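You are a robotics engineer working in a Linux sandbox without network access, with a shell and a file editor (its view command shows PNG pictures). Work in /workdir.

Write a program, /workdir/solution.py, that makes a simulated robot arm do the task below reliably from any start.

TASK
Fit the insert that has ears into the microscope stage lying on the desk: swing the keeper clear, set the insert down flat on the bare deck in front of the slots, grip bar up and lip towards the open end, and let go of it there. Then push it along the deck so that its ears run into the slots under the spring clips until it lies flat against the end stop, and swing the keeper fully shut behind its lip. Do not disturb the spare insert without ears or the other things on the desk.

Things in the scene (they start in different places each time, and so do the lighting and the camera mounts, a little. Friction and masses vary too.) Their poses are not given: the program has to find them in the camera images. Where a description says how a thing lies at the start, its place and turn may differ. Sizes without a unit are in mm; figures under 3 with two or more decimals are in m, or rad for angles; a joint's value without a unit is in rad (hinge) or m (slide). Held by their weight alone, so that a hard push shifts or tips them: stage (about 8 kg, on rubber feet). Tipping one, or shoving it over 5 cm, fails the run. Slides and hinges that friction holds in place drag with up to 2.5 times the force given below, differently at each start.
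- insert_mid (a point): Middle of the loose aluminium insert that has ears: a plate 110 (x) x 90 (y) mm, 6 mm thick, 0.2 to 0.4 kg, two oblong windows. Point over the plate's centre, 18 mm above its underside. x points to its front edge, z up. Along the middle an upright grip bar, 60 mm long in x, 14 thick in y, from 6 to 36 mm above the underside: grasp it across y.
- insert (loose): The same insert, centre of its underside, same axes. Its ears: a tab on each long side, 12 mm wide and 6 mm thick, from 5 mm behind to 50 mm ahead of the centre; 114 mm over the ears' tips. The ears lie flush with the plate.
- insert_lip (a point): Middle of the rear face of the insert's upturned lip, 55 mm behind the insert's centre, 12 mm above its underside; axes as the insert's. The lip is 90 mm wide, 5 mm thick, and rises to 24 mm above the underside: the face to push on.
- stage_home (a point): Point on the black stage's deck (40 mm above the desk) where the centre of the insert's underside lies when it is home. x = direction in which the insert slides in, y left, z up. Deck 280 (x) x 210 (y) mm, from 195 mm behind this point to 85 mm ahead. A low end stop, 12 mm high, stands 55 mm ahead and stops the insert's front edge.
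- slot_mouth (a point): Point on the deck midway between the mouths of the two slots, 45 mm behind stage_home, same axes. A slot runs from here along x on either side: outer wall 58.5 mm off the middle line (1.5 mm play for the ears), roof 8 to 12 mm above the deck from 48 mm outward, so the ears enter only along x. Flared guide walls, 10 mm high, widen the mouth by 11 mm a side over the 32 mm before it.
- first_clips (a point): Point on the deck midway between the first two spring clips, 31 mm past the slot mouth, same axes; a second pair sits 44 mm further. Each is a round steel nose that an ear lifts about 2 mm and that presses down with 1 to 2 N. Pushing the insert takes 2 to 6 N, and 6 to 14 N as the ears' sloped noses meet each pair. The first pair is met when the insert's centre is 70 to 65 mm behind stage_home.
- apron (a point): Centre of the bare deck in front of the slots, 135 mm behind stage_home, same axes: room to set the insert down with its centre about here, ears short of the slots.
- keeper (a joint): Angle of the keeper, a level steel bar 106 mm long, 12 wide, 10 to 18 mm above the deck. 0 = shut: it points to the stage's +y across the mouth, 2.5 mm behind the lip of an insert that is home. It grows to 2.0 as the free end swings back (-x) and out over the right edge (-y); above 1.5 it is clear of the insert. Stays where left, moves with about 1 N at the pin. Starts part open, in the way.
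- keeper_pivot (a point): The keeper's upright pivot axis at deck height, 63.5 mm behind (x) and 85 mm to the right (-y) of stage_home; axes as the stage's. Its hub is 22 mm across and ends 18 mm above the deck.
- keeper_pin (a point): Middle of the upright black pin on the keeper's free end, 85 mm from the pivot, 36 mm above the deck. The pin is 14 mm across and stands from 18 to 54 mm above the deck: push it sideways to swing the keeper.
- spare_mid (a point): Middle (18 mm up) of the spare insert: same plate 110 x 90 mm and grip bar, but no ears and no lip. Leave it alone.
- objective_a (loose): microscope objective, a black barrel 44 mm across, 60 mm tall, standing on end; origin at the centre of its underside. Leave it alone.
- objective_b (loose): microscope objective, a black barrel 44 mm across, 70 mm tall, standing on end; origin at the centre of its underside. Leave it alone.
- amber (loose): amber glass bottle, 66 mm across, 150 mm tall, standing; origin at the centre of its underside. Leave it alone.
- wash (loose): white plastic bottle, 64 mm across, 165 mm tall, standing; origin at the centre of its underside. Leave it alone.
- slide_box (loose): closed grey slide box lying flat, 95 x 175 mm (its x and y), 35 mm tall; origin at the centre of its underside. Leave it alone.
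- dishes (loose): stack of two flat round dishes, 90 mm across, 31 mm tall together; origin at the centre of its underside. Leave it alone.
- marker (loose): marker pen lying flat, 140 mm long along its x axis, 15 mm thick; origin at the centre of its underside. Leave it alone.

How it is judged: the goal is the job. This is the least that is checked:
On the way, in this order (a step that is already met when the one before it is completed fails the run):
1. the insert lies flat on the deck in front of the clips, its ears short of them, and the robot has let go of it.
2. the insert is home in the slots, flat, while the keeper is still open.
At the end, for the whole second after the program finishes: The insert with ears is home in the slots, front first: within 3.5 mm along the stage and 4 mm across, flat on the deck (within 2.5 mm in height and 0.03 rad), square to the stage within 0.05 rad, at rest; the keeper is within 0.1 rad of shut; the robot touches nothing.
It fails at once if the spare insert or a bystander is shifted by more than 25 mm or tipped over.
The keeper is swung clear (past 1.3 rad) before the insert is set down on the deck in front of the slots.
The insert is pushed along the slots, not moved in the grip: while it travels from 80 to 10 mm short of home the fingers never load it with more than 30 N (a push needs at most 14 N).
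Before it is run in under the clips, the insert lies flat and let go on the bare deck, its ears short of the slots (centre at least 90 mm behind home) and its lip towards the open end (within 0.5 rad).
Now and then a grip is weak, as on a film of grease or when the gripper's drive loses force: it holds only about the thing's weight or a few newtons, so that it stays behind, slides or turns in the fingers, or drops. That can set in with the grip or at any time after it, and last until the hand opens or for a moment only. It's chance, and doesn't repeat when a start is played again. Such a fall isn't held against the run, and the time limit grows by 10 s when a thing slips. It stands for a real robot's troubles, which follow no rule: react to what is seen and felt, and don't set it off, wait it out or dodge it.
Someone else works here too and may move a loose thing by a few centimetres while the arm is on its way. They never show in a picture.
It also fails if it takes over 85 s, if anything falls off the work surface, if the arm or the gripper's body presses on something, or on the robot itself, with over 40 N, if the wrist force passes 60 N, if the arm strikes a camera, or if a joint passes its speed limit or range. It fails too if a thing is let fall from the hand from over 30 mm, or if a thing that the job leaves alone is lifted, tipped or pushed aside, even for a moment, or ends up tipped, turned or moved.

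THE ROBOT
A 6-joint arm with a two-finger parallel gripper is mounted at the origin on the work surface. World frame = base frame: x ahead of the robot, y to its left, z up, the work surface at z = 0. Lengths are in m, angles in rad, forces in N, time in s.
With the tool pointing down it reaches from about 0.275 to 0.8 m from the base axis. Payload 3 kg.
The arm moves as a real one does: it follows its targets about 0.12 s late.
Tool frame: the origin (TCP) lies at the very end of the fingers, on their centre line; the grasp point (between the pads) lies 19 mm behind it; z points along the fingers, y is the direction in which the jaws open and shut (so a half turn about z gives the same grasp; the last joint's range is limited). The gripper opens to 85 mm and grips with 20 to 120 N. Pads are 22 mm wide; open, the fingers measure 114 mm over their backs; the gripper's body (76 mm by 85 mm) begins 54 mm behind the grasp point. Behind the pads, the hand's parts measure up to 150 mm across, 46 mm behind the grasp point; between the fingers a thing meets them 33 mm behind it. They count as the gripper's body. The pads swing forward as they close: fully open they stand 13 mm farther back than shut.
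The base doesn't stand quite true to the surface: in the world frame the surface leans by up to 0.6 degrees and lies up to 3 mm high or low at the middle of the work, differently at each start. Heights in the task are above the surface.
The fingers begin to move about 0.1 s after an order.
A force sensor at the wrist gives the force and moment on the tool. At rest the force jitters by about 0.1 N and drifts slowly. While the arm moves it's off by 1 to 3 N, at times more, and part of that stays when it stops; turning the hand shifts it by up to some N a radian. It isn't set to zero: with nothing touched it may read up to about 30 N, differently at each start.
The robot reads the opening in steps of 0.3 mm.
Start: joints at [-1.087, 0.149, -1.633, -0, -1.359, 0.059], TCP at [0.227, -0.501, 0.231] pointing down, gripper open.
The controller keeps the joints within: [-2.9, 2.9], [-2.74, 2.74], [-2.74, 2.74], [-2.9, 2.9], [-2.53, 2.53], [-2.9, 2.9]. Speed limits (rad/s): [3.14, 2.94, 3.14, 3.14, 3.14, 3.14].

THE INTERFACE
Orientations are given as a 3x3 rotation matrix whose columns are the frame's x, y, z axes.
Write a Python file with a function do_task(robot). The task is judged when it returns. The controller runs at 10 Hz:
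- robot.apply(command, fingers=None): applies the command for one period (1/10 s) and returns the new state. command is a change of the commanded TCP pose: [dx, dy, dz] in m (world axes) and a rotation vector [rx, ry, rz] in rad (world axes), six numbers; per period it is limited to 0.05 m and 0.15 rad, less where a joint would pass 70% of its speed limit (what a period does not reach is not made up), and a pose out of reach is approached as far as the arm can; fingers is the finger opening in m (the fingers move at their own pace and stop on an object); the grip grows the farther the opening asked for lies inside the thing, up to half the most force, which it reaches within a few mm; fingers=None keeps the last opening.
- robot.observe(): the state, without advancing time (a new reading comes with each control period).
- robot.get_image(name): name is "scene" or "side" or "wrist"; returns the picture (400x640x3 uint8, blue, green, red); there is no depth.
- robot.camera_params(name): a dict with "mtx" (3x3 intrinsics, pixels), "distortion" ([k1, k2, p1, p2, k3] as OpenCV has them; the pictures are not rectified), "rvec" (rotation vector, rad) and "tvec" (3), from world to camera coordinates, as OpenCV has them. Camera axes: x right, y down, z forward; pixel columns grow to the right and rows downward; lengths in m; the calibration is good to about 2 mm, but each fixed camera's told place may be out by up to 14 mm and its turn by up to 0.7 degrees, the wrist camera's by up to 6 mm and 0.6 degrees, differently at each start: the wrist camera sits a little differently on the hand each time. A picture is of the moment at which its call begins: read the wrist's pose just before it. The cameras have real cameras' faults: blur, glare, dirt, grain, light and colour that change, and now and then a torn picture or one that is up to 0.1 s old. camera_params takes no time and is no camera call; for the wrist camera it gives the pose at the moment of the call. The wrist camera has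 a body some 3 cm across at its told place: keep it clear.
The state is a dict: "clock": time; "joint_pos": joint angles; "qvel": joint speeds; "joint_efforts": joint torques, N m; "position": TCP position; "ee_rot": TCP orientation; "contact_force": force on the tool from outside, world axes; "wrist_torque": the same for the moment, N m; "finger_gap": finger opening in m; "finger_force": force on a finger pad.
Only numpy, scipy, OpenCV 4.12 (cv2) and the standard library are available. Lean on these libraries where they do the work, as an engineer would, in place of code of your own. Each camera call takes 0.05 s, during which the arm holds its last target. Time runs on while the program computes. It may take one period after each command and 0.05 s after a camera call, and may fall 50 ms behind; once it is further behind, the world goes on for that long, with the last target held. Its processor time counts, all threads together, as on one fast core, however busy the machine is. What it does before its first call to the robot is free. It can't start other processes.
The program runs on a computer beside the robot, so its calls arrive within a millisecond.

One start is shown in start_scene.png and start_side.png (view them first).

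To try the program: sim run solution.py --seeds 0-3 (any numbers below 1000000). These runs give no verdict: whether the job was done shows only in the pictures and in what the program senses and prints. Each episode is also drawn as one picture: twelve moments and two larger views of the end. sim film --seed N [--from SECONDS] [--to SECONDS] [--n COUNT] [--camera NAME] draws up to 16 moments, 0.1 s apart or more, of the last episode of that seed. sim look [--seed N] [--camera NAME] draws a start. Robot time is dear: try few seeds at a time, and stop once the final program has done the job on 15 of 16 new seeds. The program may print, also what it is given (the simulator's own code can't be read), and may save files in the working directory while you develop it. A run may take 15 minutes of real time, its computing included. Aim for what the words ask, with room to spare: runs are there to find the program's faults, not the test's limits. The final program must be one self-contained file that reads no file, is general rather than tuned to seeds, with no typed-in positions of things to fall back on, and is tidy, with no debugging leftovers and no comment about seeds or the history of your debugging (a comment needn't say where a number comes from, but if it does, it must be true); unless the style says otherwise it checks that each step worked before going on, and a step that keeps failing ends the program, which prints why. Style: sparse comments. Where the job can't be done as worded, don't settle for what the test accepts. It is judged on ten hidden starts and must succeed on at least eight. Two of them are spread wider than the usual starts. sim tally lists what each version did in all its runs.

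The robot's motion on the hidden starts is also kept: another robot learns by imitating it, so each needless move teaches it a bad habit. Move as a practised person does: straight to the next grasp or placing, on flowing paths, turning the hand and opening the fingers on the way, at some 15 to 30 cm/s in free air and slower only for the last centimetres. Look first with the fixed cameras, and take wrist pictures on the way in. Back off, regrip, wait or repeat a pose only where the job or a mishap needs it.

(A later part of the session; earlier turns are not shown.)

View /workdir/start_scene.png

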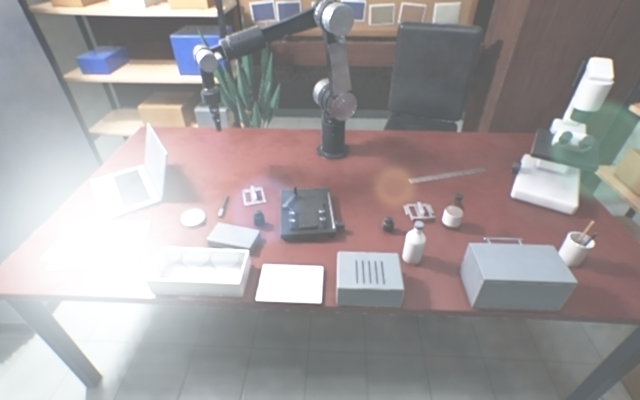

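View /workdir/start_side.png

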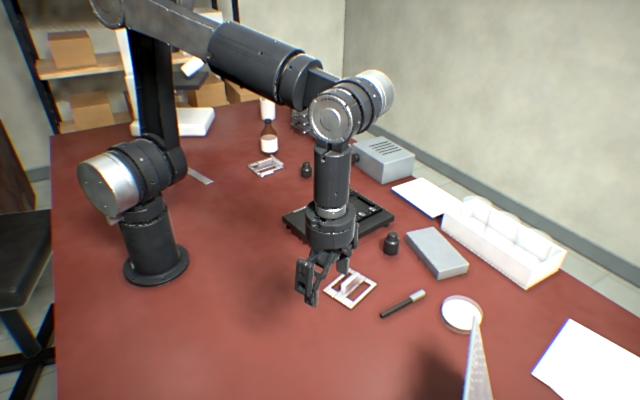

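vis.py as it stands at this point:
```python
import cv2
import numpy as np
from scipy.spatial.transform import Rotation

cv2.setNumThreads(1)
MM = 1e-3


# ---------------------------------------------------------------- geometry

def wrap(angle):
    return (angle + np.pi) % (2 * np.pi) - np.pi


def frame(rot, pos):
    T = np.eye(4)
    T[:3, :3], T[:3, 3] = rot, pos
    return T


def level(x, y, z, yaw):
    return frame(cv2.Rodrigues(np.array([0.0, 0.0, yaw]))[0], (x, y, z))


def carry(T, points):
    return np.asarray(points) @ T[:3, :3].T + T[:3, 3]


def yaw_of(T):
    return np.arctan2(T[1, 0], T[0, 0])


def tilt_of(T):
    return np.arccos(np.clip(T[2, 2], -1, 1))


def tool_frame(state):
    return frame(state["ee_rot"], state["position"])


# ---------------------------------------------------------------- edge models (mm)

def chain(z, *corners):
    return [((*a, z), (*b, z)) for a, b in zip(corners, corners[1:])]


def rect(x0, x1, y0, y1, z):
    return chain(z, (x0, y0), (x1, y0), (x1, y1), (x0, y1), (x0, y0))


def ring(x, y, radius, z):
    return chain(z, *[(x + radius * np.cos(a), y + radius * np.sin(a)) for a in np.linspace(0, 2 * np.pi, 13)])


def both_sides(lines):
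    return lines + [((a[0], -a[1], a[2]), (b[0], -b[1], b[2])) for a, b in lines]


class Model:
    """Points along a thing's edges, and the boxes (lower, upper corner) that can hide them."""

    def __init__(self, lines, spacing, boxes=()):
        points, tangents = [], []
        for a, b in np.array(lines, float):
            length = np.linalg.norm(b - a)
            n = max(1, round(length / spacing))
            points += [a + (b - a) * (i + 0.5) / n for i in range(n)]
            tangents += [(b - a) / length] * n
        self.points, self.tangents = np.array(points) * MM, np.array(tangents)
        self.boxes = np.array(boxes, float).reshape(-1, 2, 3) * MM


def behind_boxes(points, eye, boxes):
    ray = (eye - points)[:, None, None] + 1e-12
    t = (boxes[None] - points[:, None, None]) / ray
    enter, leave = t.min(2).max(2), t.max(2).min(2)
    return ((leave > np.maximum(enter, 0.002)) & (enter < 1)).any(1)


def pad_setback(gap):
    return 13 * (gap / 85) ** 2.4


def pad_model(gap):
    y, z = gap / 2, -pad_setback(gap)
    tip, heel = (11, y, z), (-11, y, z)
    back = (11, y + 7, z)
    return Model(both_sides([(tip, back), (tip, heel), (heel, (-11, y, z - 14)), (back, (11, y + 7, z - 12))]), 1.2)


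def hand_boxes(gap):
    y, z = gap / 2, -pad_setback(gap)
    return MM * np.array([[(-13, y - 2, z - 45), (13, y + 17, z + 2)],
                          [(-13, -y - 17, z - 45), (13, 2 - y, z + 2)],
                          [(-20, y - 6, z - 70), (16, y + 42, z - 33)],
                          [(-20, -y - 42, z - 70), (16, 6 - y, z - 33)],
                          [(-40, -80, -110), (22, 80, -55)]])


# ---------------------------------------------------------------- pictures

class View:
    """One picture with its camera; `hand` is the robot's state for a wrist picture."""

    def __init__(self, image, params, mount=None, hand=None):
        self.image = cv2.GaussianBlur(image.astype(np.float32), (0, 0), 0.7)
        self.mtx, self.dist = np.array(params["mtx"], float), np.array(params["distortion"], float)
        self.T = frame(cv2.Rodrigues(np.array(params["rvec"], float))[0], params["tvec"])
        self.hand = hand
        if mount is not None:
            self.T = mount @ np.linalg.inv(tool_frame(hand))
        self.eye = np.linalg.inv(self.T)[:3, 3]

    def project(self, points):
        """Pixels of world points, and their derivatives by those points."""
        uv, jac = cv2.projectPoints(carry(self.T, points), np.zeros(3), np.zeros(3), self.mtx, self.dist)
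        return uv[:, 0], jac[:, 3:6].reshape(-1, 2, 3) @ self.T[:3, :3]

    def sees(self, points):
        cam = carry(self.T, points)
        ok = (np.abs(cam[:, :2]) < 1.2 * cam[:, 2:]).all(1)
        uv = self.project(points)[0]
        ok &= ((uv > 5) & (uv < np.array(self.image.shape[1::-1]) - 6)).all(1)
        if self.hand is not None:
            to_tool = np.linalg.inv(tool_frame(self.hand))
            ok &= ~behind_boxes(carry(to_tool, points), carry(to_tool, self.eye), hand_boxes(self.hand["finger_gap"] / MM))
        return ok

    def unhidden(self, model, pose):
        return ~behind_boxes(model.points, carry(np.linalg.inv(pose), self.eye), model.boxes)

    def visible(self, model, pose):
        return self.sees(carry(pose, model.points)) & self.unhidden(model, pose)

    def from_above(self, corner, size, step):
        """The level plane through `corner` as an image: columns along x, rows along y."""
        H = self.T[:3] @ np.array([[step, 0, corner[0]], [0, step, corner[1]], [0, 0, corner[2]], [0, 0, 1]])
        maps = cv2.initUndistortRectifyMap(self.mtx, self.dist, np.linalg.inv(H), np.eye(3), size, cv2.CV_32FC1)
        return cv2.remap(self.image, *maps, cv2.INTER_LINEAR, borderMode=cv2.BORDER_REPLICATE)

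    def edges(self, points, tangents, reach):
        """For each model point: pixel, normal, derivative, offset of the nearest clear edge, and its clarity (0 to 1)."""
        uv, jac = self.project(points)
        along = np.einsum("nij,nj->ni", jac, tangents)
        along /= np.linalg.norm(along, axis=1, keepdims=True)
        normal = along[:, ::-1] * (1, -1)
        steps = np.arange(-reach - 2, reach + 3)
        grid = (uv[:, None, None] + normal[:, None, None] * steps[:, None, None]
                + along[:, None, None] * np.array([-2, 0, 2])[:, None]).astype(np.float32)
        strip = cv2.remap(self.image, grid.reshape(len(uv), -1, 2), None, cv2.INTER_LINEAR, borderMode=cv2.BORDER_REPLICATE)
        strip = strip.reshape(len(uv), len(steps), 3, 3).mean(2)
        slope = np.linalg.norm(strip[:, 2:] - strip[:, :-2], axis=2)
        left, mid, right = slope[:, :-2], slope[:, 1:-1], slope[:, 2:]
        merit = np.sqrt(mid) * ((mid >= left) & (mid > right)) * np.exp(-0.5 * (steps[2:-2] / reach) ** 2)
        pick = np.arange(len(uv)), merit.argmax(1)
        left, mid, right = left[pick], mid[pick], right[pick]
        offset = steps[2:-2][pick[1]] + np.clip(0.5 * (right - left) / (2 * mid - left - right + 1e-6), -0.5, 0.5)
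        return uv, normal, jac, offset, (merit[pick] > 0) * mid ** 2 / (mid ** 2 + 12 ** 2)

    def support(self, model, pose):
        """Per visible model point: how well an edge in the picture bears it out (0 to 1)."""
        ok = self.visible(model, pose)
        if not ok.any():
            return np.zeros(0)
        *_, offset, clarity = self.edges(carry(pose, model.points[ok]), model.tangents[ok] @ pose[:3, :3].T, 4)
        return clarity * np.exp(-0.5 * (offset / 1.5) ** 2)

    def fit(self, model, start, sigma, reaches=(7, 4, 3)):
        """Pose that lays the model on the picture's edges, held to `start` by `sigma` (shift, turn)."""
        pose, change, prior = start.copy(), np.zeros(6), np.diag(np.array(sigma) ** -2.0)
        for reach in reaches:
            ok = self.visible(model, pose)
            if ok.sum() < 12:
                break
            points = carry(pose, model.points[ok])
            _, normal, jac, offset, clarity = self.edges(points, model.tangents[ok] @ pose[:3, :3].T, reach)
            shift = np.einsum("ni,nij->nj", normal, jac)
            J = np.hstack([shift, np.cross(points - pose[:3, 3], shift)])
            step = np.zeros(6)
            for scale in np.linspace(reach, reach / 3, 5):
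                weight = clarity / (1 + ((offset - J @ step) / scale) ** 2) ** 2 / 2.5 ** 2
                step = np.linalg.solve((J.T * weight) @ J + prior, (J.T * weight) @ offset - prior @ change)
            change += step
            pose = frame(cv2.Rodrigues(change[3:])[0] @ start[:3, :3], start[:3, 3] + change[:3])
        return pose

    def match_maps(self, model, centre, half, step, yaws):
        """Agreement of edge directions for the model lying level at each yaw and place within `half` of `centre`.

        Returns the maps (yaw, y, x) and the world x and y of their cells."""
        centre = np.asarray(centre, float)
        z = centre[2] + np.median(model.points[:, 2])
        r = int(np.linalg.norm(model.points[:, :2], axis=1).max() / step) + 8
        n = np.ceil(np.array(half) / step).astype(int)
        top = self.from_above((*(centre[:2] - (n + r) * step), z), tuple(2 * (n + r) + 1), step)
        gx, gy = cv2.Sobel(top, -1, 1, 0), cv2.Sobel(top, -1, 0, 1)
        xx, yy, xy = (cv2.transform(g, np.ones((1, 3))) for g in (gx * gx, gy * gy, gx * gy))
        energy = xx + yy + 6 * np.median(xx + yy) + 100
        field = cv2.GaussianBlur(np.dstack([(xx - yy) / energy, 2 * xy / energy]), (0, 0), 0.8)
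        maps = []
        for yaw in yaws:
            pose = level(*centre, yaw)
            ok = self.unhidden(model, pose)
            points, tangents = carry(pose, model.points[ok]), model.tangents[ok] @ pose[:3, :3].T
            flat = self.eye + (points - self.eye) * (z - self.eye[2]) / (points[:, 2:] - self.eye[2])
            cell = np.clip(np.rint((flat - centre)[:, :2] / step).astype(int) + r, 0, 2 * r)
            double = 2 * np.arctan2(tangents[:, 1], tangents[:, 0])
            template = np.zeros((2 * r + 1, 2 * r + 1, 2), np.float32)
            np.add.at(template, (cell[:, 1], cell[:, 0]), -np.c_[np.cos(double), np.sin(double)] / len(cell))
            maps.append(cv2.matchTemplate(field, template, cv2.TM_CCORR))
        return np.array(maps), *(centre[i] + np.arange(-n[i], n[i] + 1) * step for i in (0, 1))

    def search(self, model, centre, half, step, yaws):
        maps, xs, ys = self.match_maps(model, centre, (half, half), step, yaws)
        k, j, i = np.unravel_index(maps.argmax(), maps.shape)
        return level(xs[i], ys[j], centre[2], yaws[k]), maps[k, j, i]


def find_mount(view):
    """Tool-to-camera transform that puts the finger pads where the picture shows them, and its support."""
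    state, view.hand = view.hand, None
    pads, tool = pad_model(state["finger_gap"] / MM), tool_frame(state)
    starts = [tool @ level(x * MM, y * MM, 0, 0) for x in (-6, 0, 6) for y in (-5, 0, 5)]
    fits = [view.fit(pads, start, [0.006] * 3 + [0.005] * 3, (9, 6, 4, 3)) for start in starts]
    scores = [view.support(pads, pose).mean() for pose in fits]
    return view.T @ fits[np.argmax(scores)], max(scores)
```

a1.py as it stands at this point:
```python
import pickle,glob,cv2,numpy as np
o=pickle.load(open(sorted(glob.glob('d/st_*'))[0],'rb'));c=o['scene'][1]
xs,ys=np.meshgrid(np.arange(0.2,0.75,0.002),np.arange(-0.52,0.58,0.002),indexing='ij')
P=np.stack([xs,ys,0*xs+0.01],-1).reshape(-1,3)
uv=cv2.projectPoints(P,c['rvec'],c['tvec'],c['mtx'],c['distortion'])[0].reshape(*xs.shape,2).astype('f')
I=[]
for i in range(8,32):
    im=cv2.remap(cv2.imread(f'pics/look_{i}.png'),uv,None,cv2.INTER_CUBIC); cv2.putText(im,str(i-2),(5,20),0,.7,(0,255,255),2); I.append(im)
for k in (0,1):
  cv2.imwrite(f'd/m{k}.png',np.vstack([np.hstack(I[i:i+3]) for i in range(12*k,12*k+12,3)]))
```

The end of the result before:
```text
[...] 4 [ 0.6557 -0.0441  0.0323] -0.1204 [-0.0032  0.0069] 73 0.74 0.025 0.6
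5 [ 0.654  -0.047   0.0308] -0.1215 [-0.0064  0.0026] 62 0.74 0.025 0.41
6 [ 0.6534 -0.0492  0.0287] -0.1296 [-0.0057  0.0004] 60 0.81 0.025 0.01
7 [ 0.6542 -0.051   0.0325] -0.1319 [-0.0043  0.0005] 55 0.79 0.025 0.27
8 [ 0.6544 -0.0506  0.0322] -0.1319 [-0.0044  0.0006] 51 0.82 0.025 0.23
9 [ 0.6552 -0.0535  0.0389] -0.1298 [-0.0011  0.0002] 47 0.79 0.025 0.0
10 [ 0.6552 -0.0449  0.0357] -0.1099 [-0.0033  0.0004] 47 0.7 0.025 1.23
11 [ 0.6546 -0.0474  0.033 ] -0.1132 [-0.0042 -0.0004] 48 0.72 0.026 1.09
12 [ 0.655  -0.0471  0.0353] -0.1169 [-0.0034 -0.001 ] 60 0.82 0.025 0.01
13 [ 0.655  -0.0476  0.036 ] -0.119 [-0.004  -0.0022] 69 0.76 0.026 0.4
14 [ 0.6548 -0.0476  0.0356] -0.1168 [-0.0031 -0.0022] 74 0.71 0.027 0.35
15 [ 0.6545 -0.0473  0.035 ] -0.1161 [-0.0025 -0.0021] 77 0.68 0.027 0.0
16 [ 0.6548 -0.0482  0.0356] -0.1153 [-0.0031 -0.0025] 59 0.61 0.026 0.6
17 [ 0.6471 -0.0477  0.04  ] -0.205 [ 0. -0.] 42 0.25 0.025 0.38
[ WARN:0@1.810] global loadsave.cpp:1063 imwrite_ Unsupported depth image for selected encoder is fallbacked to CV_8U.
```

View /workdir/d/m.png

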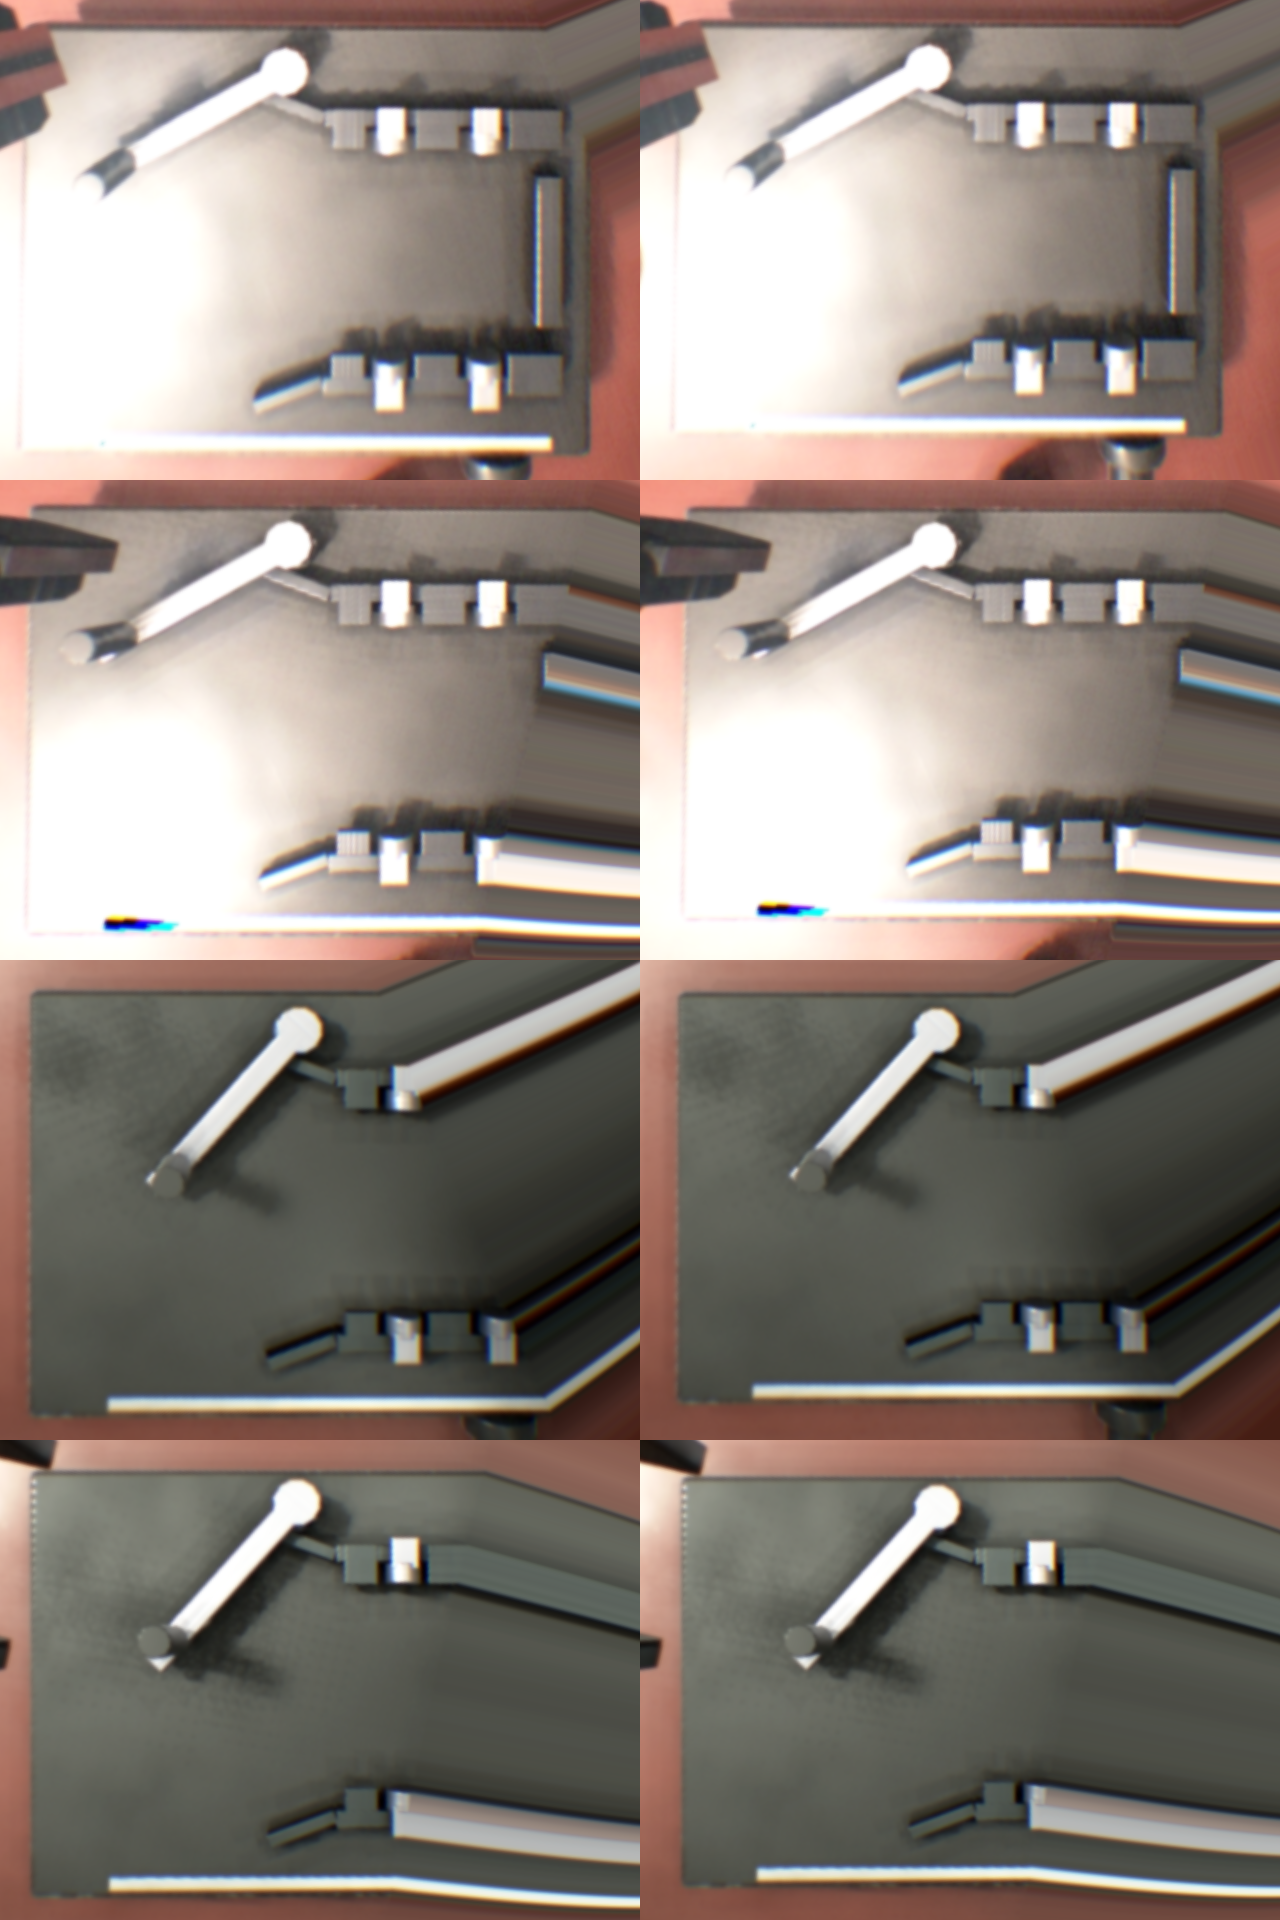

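```bash
cd /workdir; cat > a5.py <<'E'
import pickle,glob,time
from vis import *
from scipy.optimize import minimize
np.set_printoptions(precision=4,suppress=True,linewidth=200)
DECK=Model(rect(-195,85,-105,105,0)[:2]+rect(-195,85,-105,105,0)[3:]+ring(-63.5,-85,11,18)+rect(-155,65,97,103,0),8)
PL=Model(rect(-55,55,-45,45,6),5)
V=[];oi=[]
for k,f in enumerate(sorted(glob.glob('d/sv_*'))):
    log,tr=pickle.load(open(f,'rb'))
    W=[l for l in log if l[0]=='wrist']
    _,s,c,im=W[0]; M,sc=find_mount(View(im,c,None,s))
    v=View(log[0][3],log[0][2])
    P,sc=v.search(DECK,(.55,0,.04),.15,.004,np.arange(-.6,.6,.05))
    for i in range(4,18):
        _,s,c,im=W[i]; v=View(im,c,M,s); t=time.time()
        Q,sc=v.search(DECK,P[:3,3],.04,.003,yaw_of(P)+np.arange(-.1,.11,.025))
        F=v.fit(DECK,Q,[.05,.05,.006,.012,.012,.2]); su=v.support(DECK,F)
        print(i,F[:3,3],round(yaw_of(F),4),F[:2,2],len(su),su.mean().round(2),np.abs(s['qvel']).max().round(2))
        if np.abs(s['qvel']).max()<.45 and su.mean()>.6: V.append((v,F))
    for i,cen in ((3,(.42,-.27,0)),(18,(.36,.27,0))):
        _,s,c,im=W[i]; v=View(im,c,M,s)
        Q,sc=v.search(PL,cen,.1,.003,np.arange(0,np.pi,.05));F=v.fit(PL,Q,[.05,.05,.006,.012,.012,.2]); print('ins',F[:3,3],sc)
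        v.T=v.T@F; oi.append(v.from_above((-.075,-.075,.006),(600,600),.00025))
cv2.imwrite('d/m.png',np.vstack([np.hstack(oi[0::2]),np.hstack(oi[1::2])]).astype('u1'))
def cost(p,fn):
    m=Model(fn(p),3); return -np.concatenate([v.support(m,F) for v,F in V]).mean()
for name,fn,p0 in [('strip',lambda p:rect(*p),[-155,65,97,103,.5]),('clip',lambda p:both_sides(rect(*p)+rect(p[0]+44,p[1]+44,*p[2:])),[-21,-7,50,71,15]),
   ('roof',lambda p:both_sides(rect(*p)),[-2,18,48,68,12]),('flare',lambda p:both_sides(chain(10,(-45,p[0]),(p[2],p[0]+11))+chain(10,(-45,p[1]),(p[2],p[1]+11))),[58.5,64,-77]),
   ('stop',lambda p:rect(55,p[0],-p[1],p[1],12),[65,36]),('hub',lambda p:ring(*p),[-63.5,-85,11,18])]:
    r=minimize(cost,p0,args=(fn,),method='Nelder-Mead',options=dict(maxfev=200,initial_simplex=np.vstack([p0,p0+np.eye(len(p0))*1.5])));print(name,r.x.round(1),r.fun)
E
python3 a5.py
```

View /workdir/d/m.png

```text
4 [0.5745 0.096  0.0388] -0.2633 [ 0.0003 -0.0007] 48 0.77 0.6
5 [0.5753 0.0862 0.0402] -0.2616 [-0.0016 -0.0002] 115 0.62 0.41
6 [0.5764 0.0857 0.0372] -0.2664 [-0.0012  0.0011] 117 0.8 0.01
7 [0.5746 0.0855 0.039 ] -0.2712 [ 0.0026 -0.0008] 98 0.67 0.27
8 [0.5441 0.0941 0.0382] -0.271 [ 0.0009 -0.0005] 83 0.67 0.23
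9 [0.5158 0.1019 0.039 ] -0.2695 [-0.0008  0.0002] 76 0.65 0.0
10 [0.5745 0.086  0.038 ] -0.2655 [-0.0028 -0.0016] 78 0.68 1.23
11 [0.5736 0.0861 0.0375] -0.2612 [-0.0024 -0.0022] 86 0.69 1.09
12 [0.573  0.0859 0.0374] -0.2588 [-0.0023 -0.0037] 77 0.81 0.01
13 [0.5734 0.0854 0.0376] -0.2644 [-0.0006 -0.0006] 85 0.62 0.4
14 [0.5727 0.0856 0.0368] -0.2643 [-0.0004  0.0006] 101 0.66 0.35
15 [0.5728 0.0857 0.0358] -0.2648 [0.0014 0.0007] 110 0.77 0.0
16 [0.5761 0.0827 0.041 ] -0.2749 [-0.0038 -0.0007] 96 0.48 0.6
17 [0.576  0.0829 0.0376] -0.2575 [-0.     -0.0015] 94 0.72 0.38
ins [ 0.4378 -0.2594 -0.0003] 0.633779
ins [ 0.4568  0.1733 -0.0004] 0.38727129
4 [0.6168 0.0205 0.0378] -0.2131 [-0.002   0.0017] 69 0.69 0.6
5 [0.6181 0.0175 0.037 ] -0.2203 [-0.0017  0.0022] 118 0.82 0.4
6 [0.6183 0.0167 0.036 ] -0.2234 [0.0033 0.0019] 114 0.95 0.01
7 [0.6185 0.0164 0.0358] -0.226 [0.0048 0.    ] 108 0.93 0.28
8 [0.6188 0.0165 0.0361] -0.2262 [ 0.0055 -0.0011] 96 0.93 0.23
9 [0.6193 0.0169 0.0371] -0.2229 [0.005  0.0022] 83 0.94 0.0
10 [0.6192 0.0173 0.0373] -0.2212 [0.001  0.0041] 75 0.85 1.23
11 [0.6191 0.0175 0.0369] -0.2175 [0.0007 0.0031] 71 0.79 1.09
12 [0.6191 0.0169 0.0366] -0.2169 [-0.0014 -0.0002] 67 0.86 0.01
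13 [0.6184 0.0163 0.0365] -0.2207 [0.    0.001] 79 0.83 0.4
14 [0.6175 0.016  0.0358] -0.2221 [0.0028 0.0017] 92 0.88 0.35
15 [0.6171 0.0161 0.035 ] -0.2202 [0.0048 0.0009] 100 0.92 0.0
16 [0.6199 0.0182 0.0386] -0.2149 [-0.0007  0.0001] 89 0.55 0.6
17 [0.6213 0.0136 0.038 ] -0.2292 [-0.0019 -0.0012] 68 0.72 0.38
ins [ 0.5232 -0.3668 -0.    ] 0.26477742
ins [0.4199 0.303  0.001 ] 0.87576836
4 [ 0.6552 -0.0454  0.0345] -0.1265 [-0.0027  0.0053] 79 0.71 0.6
5 [ 0.654  -0.0455  0.0319] -0.1154 [-0.0035  0.0007] 79 0.74 0.41
6 [ 0.6534 -0.0472  0.0296] -0.1203 [-0.0048 -0.0001] 75 0.89 0.01
7 [ 0.6539 -0.0484  0.033 ] -0.1197 [-0.0026 -0.0006] 68 0.85 0.27
8 [ 0.6542 -0.0479  0.0328] -0.1191 [-0.0026 -0.0003] 62 0.88 0.23
9 [ 0.6545 -0.0475  0.0335] -0.1173 [-0.0027  0.0001] 57 0.94 0.0
10 [ 0.6561 -0.0426  0.0404] -0.1103 [-0.      0.0002] 49 0.66 1.23
11 [ 0.6561 -0.0427  0.0403] -0.1129 [0.0003 0.0001] 46 0.68 1.09
12 [ 0.6553 -0.0459  0.0372] -0.1185 [-0.0025 -0.001 ] 56 0.79 0.01
13 [ 0.6554 -0.0466  0.038 ] -0.1211 [-0.0039 -0.0023] 71 0.7 0.4
14 [ 0.6554 -0.0463  0.0379] -0.1194 [-0.0027 -0.0017] 81 0.64 0.35
15 [ 0.6554 -0.0457  0.0377] -0.1181 [-0.003 -0.001] 86 0.65 0.0
16 [ 0.655  -0.0461  0.0361] -0.1148 [-0.0023 -0.0015] 66 0.58 0.6
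17 [ 0.6466 -0.0508  0.04  ] -0.1909 [-0.0001 -0.    ] 48 0.28 0.38
ins [ 0.4406 -0.2743 -0.0044] 0.8640802
ins [0.4162 0.2259 0.0037] 0.68289316
strip [-155.8   66.4   96.6  103.1    0.1] -0.8278801917365736
clip [-19.2  -6.9  49.2  70.7  18.9] -0.6085127889482241
roof [-0.9 19.4 49.7 68.2 10.6] -0.5666107850528483
flare [ 59.7  66.1 -73. ] -0.558520624842853
stop [67.5 35.9] -0.5368915957885712
hub [-62.9 -86.6  11.   16. ] -0.5940033392227512
```

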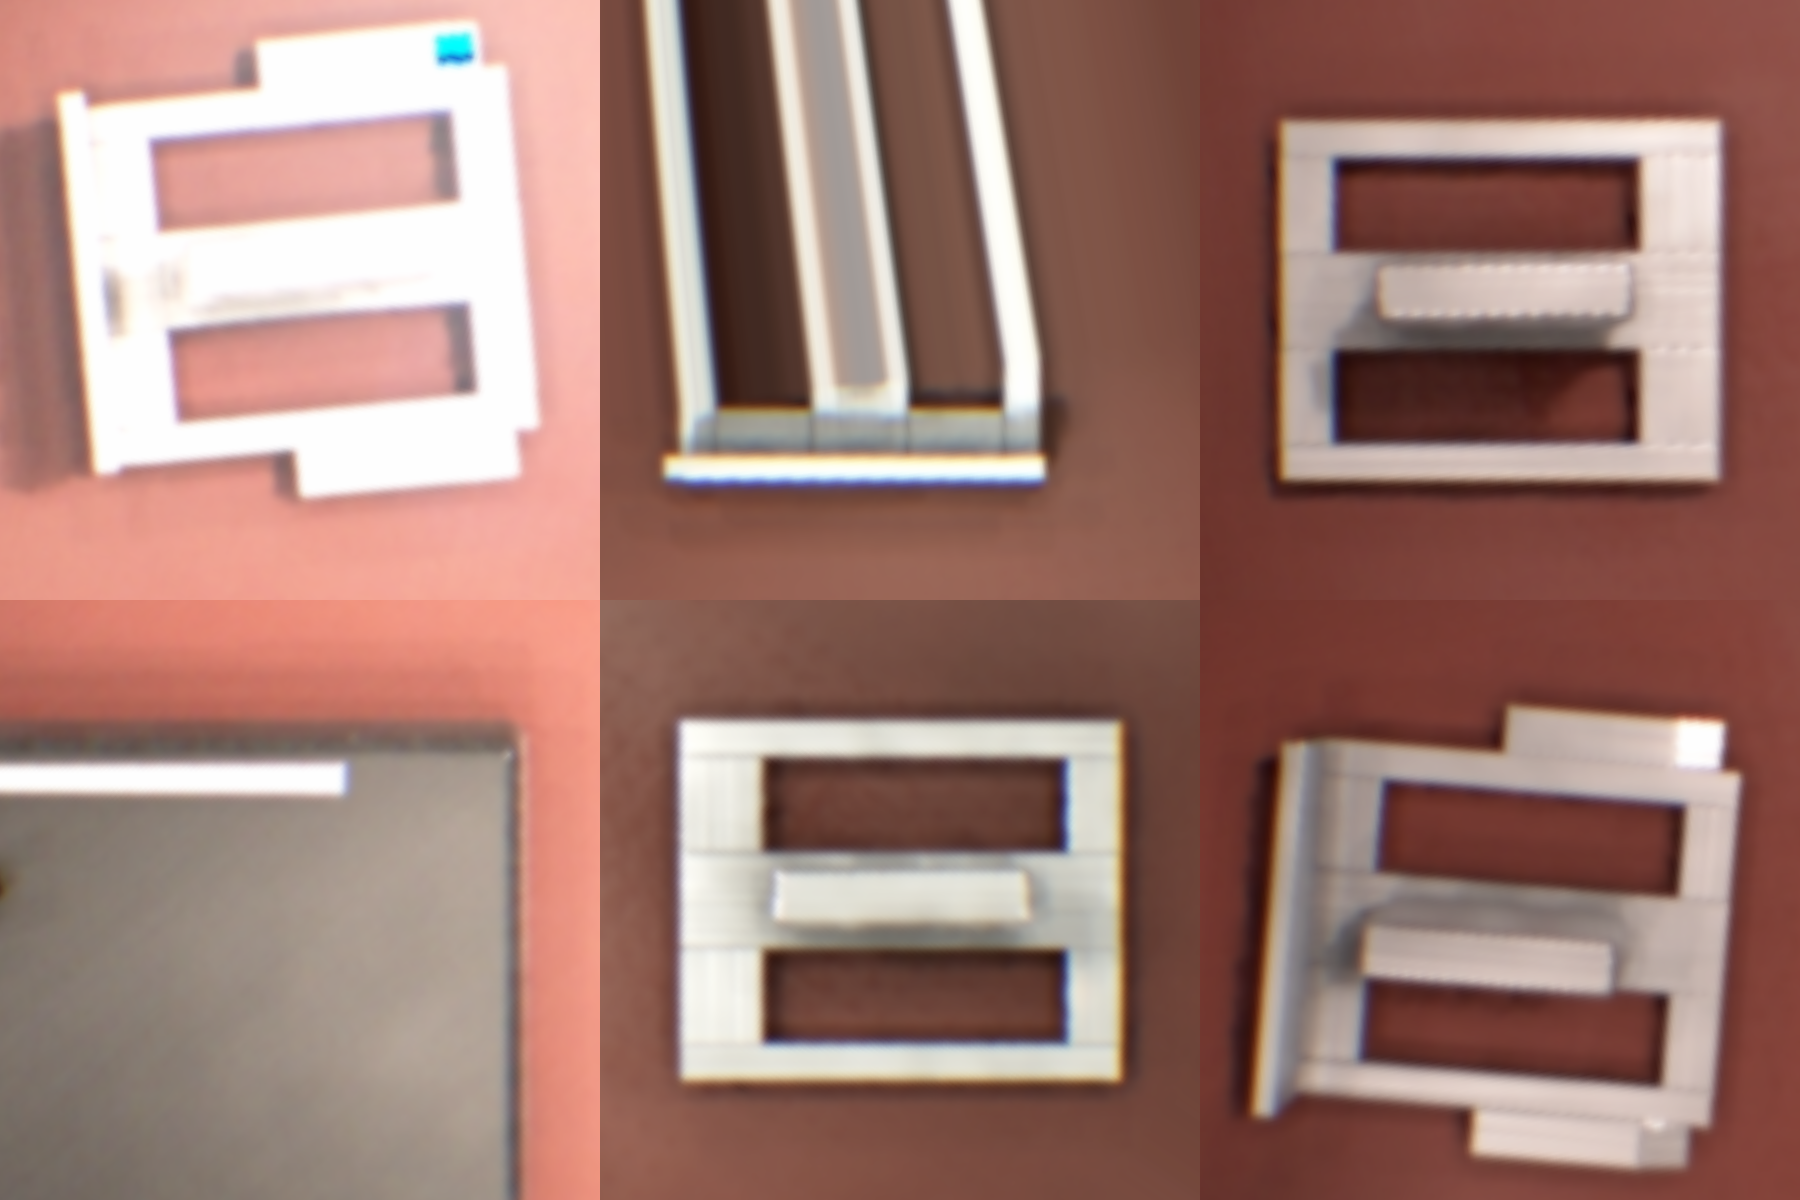

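```bash
cd /workdir; python3 - <<'E'
s=open('vis.py').read()
s=s.replace('''def behind_boxes(''','''BAR_BOX, LIP_BOX = ((-30, -7, 6), (30, 7, 36)), ((-55, -45, 6), (-50, 45, 24))
SHARED_LINES = both_sides(chain(6, (-50, 45), (-5, 45)) + rect(-34, 42, 12, 36, 6)) + chain(6, (55, -45), (55, 45))
EAR_LINES = both_sides(chain(6, (-5, 45), (-5, 57), (50, 57), (50, 45))) + rect(-55, -50, -45, 45, 24)[1::2]
SPARE_LINES = both_sides(chain(6, (-5, 45), (55, 45))) + chain(6, (-55, -45), (-55, 45))
INSERT = Model(SHARED_LINES + EAR_LINES, 5, [BAR_BOX, LIP_BOX])
SPARE = Model(SHARED_LINES + SPARE_LINES, 5, [BAR_BOX])
PLATE = Model(rect(-55, 55, -45, 45, 6) + both_sides(rect(-38, 38, 12, 36, 6)), 5, [BAR_BOX])
STAGE = Model(chain(0, (-155, 105), (-195, 105), (-195, -105), (85, -105), (85, 105))
              + rect(-155, 66, 97, 103, 0) + ring(-63.5, -85, 11, 18) + rect(55, 67, -36, 36, 12)
              + both_sides(rect(-20, -7, 49, 71, 18) + rect(24, 37, 49, 71, 18)
                           + chain(10, (-45, 59), (-75, 70)) + chain(10, (-45, 65), (-73, 76))), 7)
KEEPER = Model(chain(18, (-6, 14), (-6, 76)) + chain(18, (6, 14), (6, 76)) + ring(0, 85, 7, 54), 3)


def behind_boxes(''')
s+='''

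def peaks(maps, xs, ys, count, apart):
    """The best (x, y, yaw index, score) of match maps, at least `apart` from each other."""
    best, found = maps.max(0), []
    for _ in range(count):
        j, i = np.unravel_index(best.argmax(), best.shape)
        found.append((xs[i], ys[j], maps[:, j, i].argmax(), best[j, i]))
        best[np.hypot(xs - xs[i], ys[:, None] - ys[j]) < apart] = -np.inf
    return found
'''
open('vis.py','w').write(s)
E
cat > a6.py <<'E'
import pickle,glob,time
from vis import *
o=pickle.load(open(sorted(glob.glob('d/st_*'))[0],'rb'));c=o['scene'][1]
I=[]
for i in list(range(1,7))+list(range(8,32)):
    v=View(cv2.imread(f'pics/look_{i}.png'),c); t=time.time()
    yaws=np.arange(-.9,.91,.06)
    m,xs,ys=v.match_maps(STAGE,(.55,0,.04),(.25,.4),.005,yaws); ps=peaks(m,xs,ys,2,.06)
    S=level(*ps[0][:2],.04,yaws[ps[0][2]]);t1=time.time()-t
    yaws=np.arange(0,np.pi,.13)
    m,xs,ys=v.match_maps(PLATE,(.45,0,0),(.27,.55),.004,yaws)
    X,Y=np.meshgrid(xs,ys); L=carry(np.linalg.inv(S),np.dstack([X,Y,0*X]))
    m[:,(np.abs(L[...,0]+.055)<.17)&(np.abs(L[...,1])<.135)]=-1
    pi=peaks(m,xs,ys,4,.09)
    print(i-2,[round(float(p[3]),2) for p in ps],[round(float(p[3]),2) for p in pi],round(t1,2),round(time.time()-t,2))
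    im=v.image.astype('u1'); im=cv2.resize(im,None,fx=1.3,fy=1.3)
    def dr(M,T,col):
        for u in v.project(carry(T,M.points))[0]: im[int(u[1]*1.3),int(u[0]*1.3)]=col
    dr(STAGE,S,(0,255,0))
    for k,p in enumerate(pi): dr(PLATE,level(p[0],p[1],0,yaws[p[2]]),(255,0,0) if k<2 else (0,255,255))
    I.append(im[190:350,230:630])
cv2.imwrite('d/m.png',np.vstack([np.hstack(I[i:i+4]) for i in range(0,28,4)]+[np.hstack(I[28:]*2)]))
E
python3 a6.py
```

View /workdir/d/m.png

```text
-1 [0.45, 0.29] [0.51, 0.45, 0.41, 0.4] 0.1 0.21
0 [0.43, 0.29] [0.57, 0.42, 0.39, 0.34] 0.1 0.21
1 [0.5, 0.29] [0.67, 0.47, 0.43, 0.38] 0.1 0.21
2 [0.5, 0.27] [0.49, 0.44, 0.43, 0.4] 0.09 0.2
3 [0.35, 0.23] [0.67, 0.39, 0.37, 0.35] 0.1 0.2
4 [0.39, 0.34] [0.56, 0.42, 0.4, 0.33] 0.09 0.2
6 [0.41, 0.26] [0.67, 0.45, 0.4, 0.34] 0.09 0.21
7 [0.49, 0.34] [0.61, 0.51, 0.43, 0.37] 0.09 0.2
8 [0.46, 0.31] [0.61, 0.55, 0.34, 0.32] 0.09 0.21
9 [0.51, 0.33] [0.53, 0.44, 0.36, 0.35] 0.1 0.21
10 [0.5, 0.31] [0.63, 0.44, 0.42, 0.39] 0.1 0.22
11 [0.48, 0.27] [0.48, 0.48, 0.38, 0.35] 0.09 0.21
12 [0.49, 0.29] [0.66, 0.43, 0.42, 0.38] 0.09 0.2
13 [0.46, 0.34] [0.58, 0.49, 0.43, 0.41] 0.09 0.2
14 [0.37, 0.22] [0.46, 0.38, 0.34, 0.32] 0.09 0.2
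15 [0.55, 0.3] [0.63, 0.49, 0.44, 0.39] 0.09 0.2
16 [0.43, 0.28] [0.51, 0.4, 0.39, 0.39] 0.09 0.2
17 [0.56, 0.3] [0.64, 0.48, 0.45, 0.39] 0.09 0.2
18 [0.48, 0.31] [0.56, 0.41, 0.38, 0.35] 0.09 0.2
19 [0.45, 0.28] [0.62, 0.54, 0.4, 0.35] 0.09 0.2
20 [0.48, 0.33] [0.61, 0.44, 0.41, 0.38] 0.09 0.2
21 [0.23, 0.23] [0.38, 0.33, 0.32, 0.3] 0.09 0.2
22 [0.55, 0.32] [0.66, 0.51, 0.44, 0.4] 0.09 0.19
23 [0.52, 0.28] [0.62, 0.53, 0.42, 0.38] 0.09 0.2
24 [0.5, 0.36] [0.68, 0.51, 0.49, 0.44] 0.09 0.2
25 [0.47, 0.32] [0.61, 0.5, 0.41, 0.38] 0.09 0.2
26 [0.47, 0.3] [0.64, 0.48, 0.4, 0.36] 0.09 0.2
27 [0.54, 0.27] [0.58, 0.44, 0.42, 0.41] 0.09 0.19
28 [0.52, 0.3] [0.63, 0.54, 0.43, 0.34] 0.1 0.2
29 [0.29, 0.25] [0.59, 0.4, 0.36, 0.34] 0.09 0.2
```

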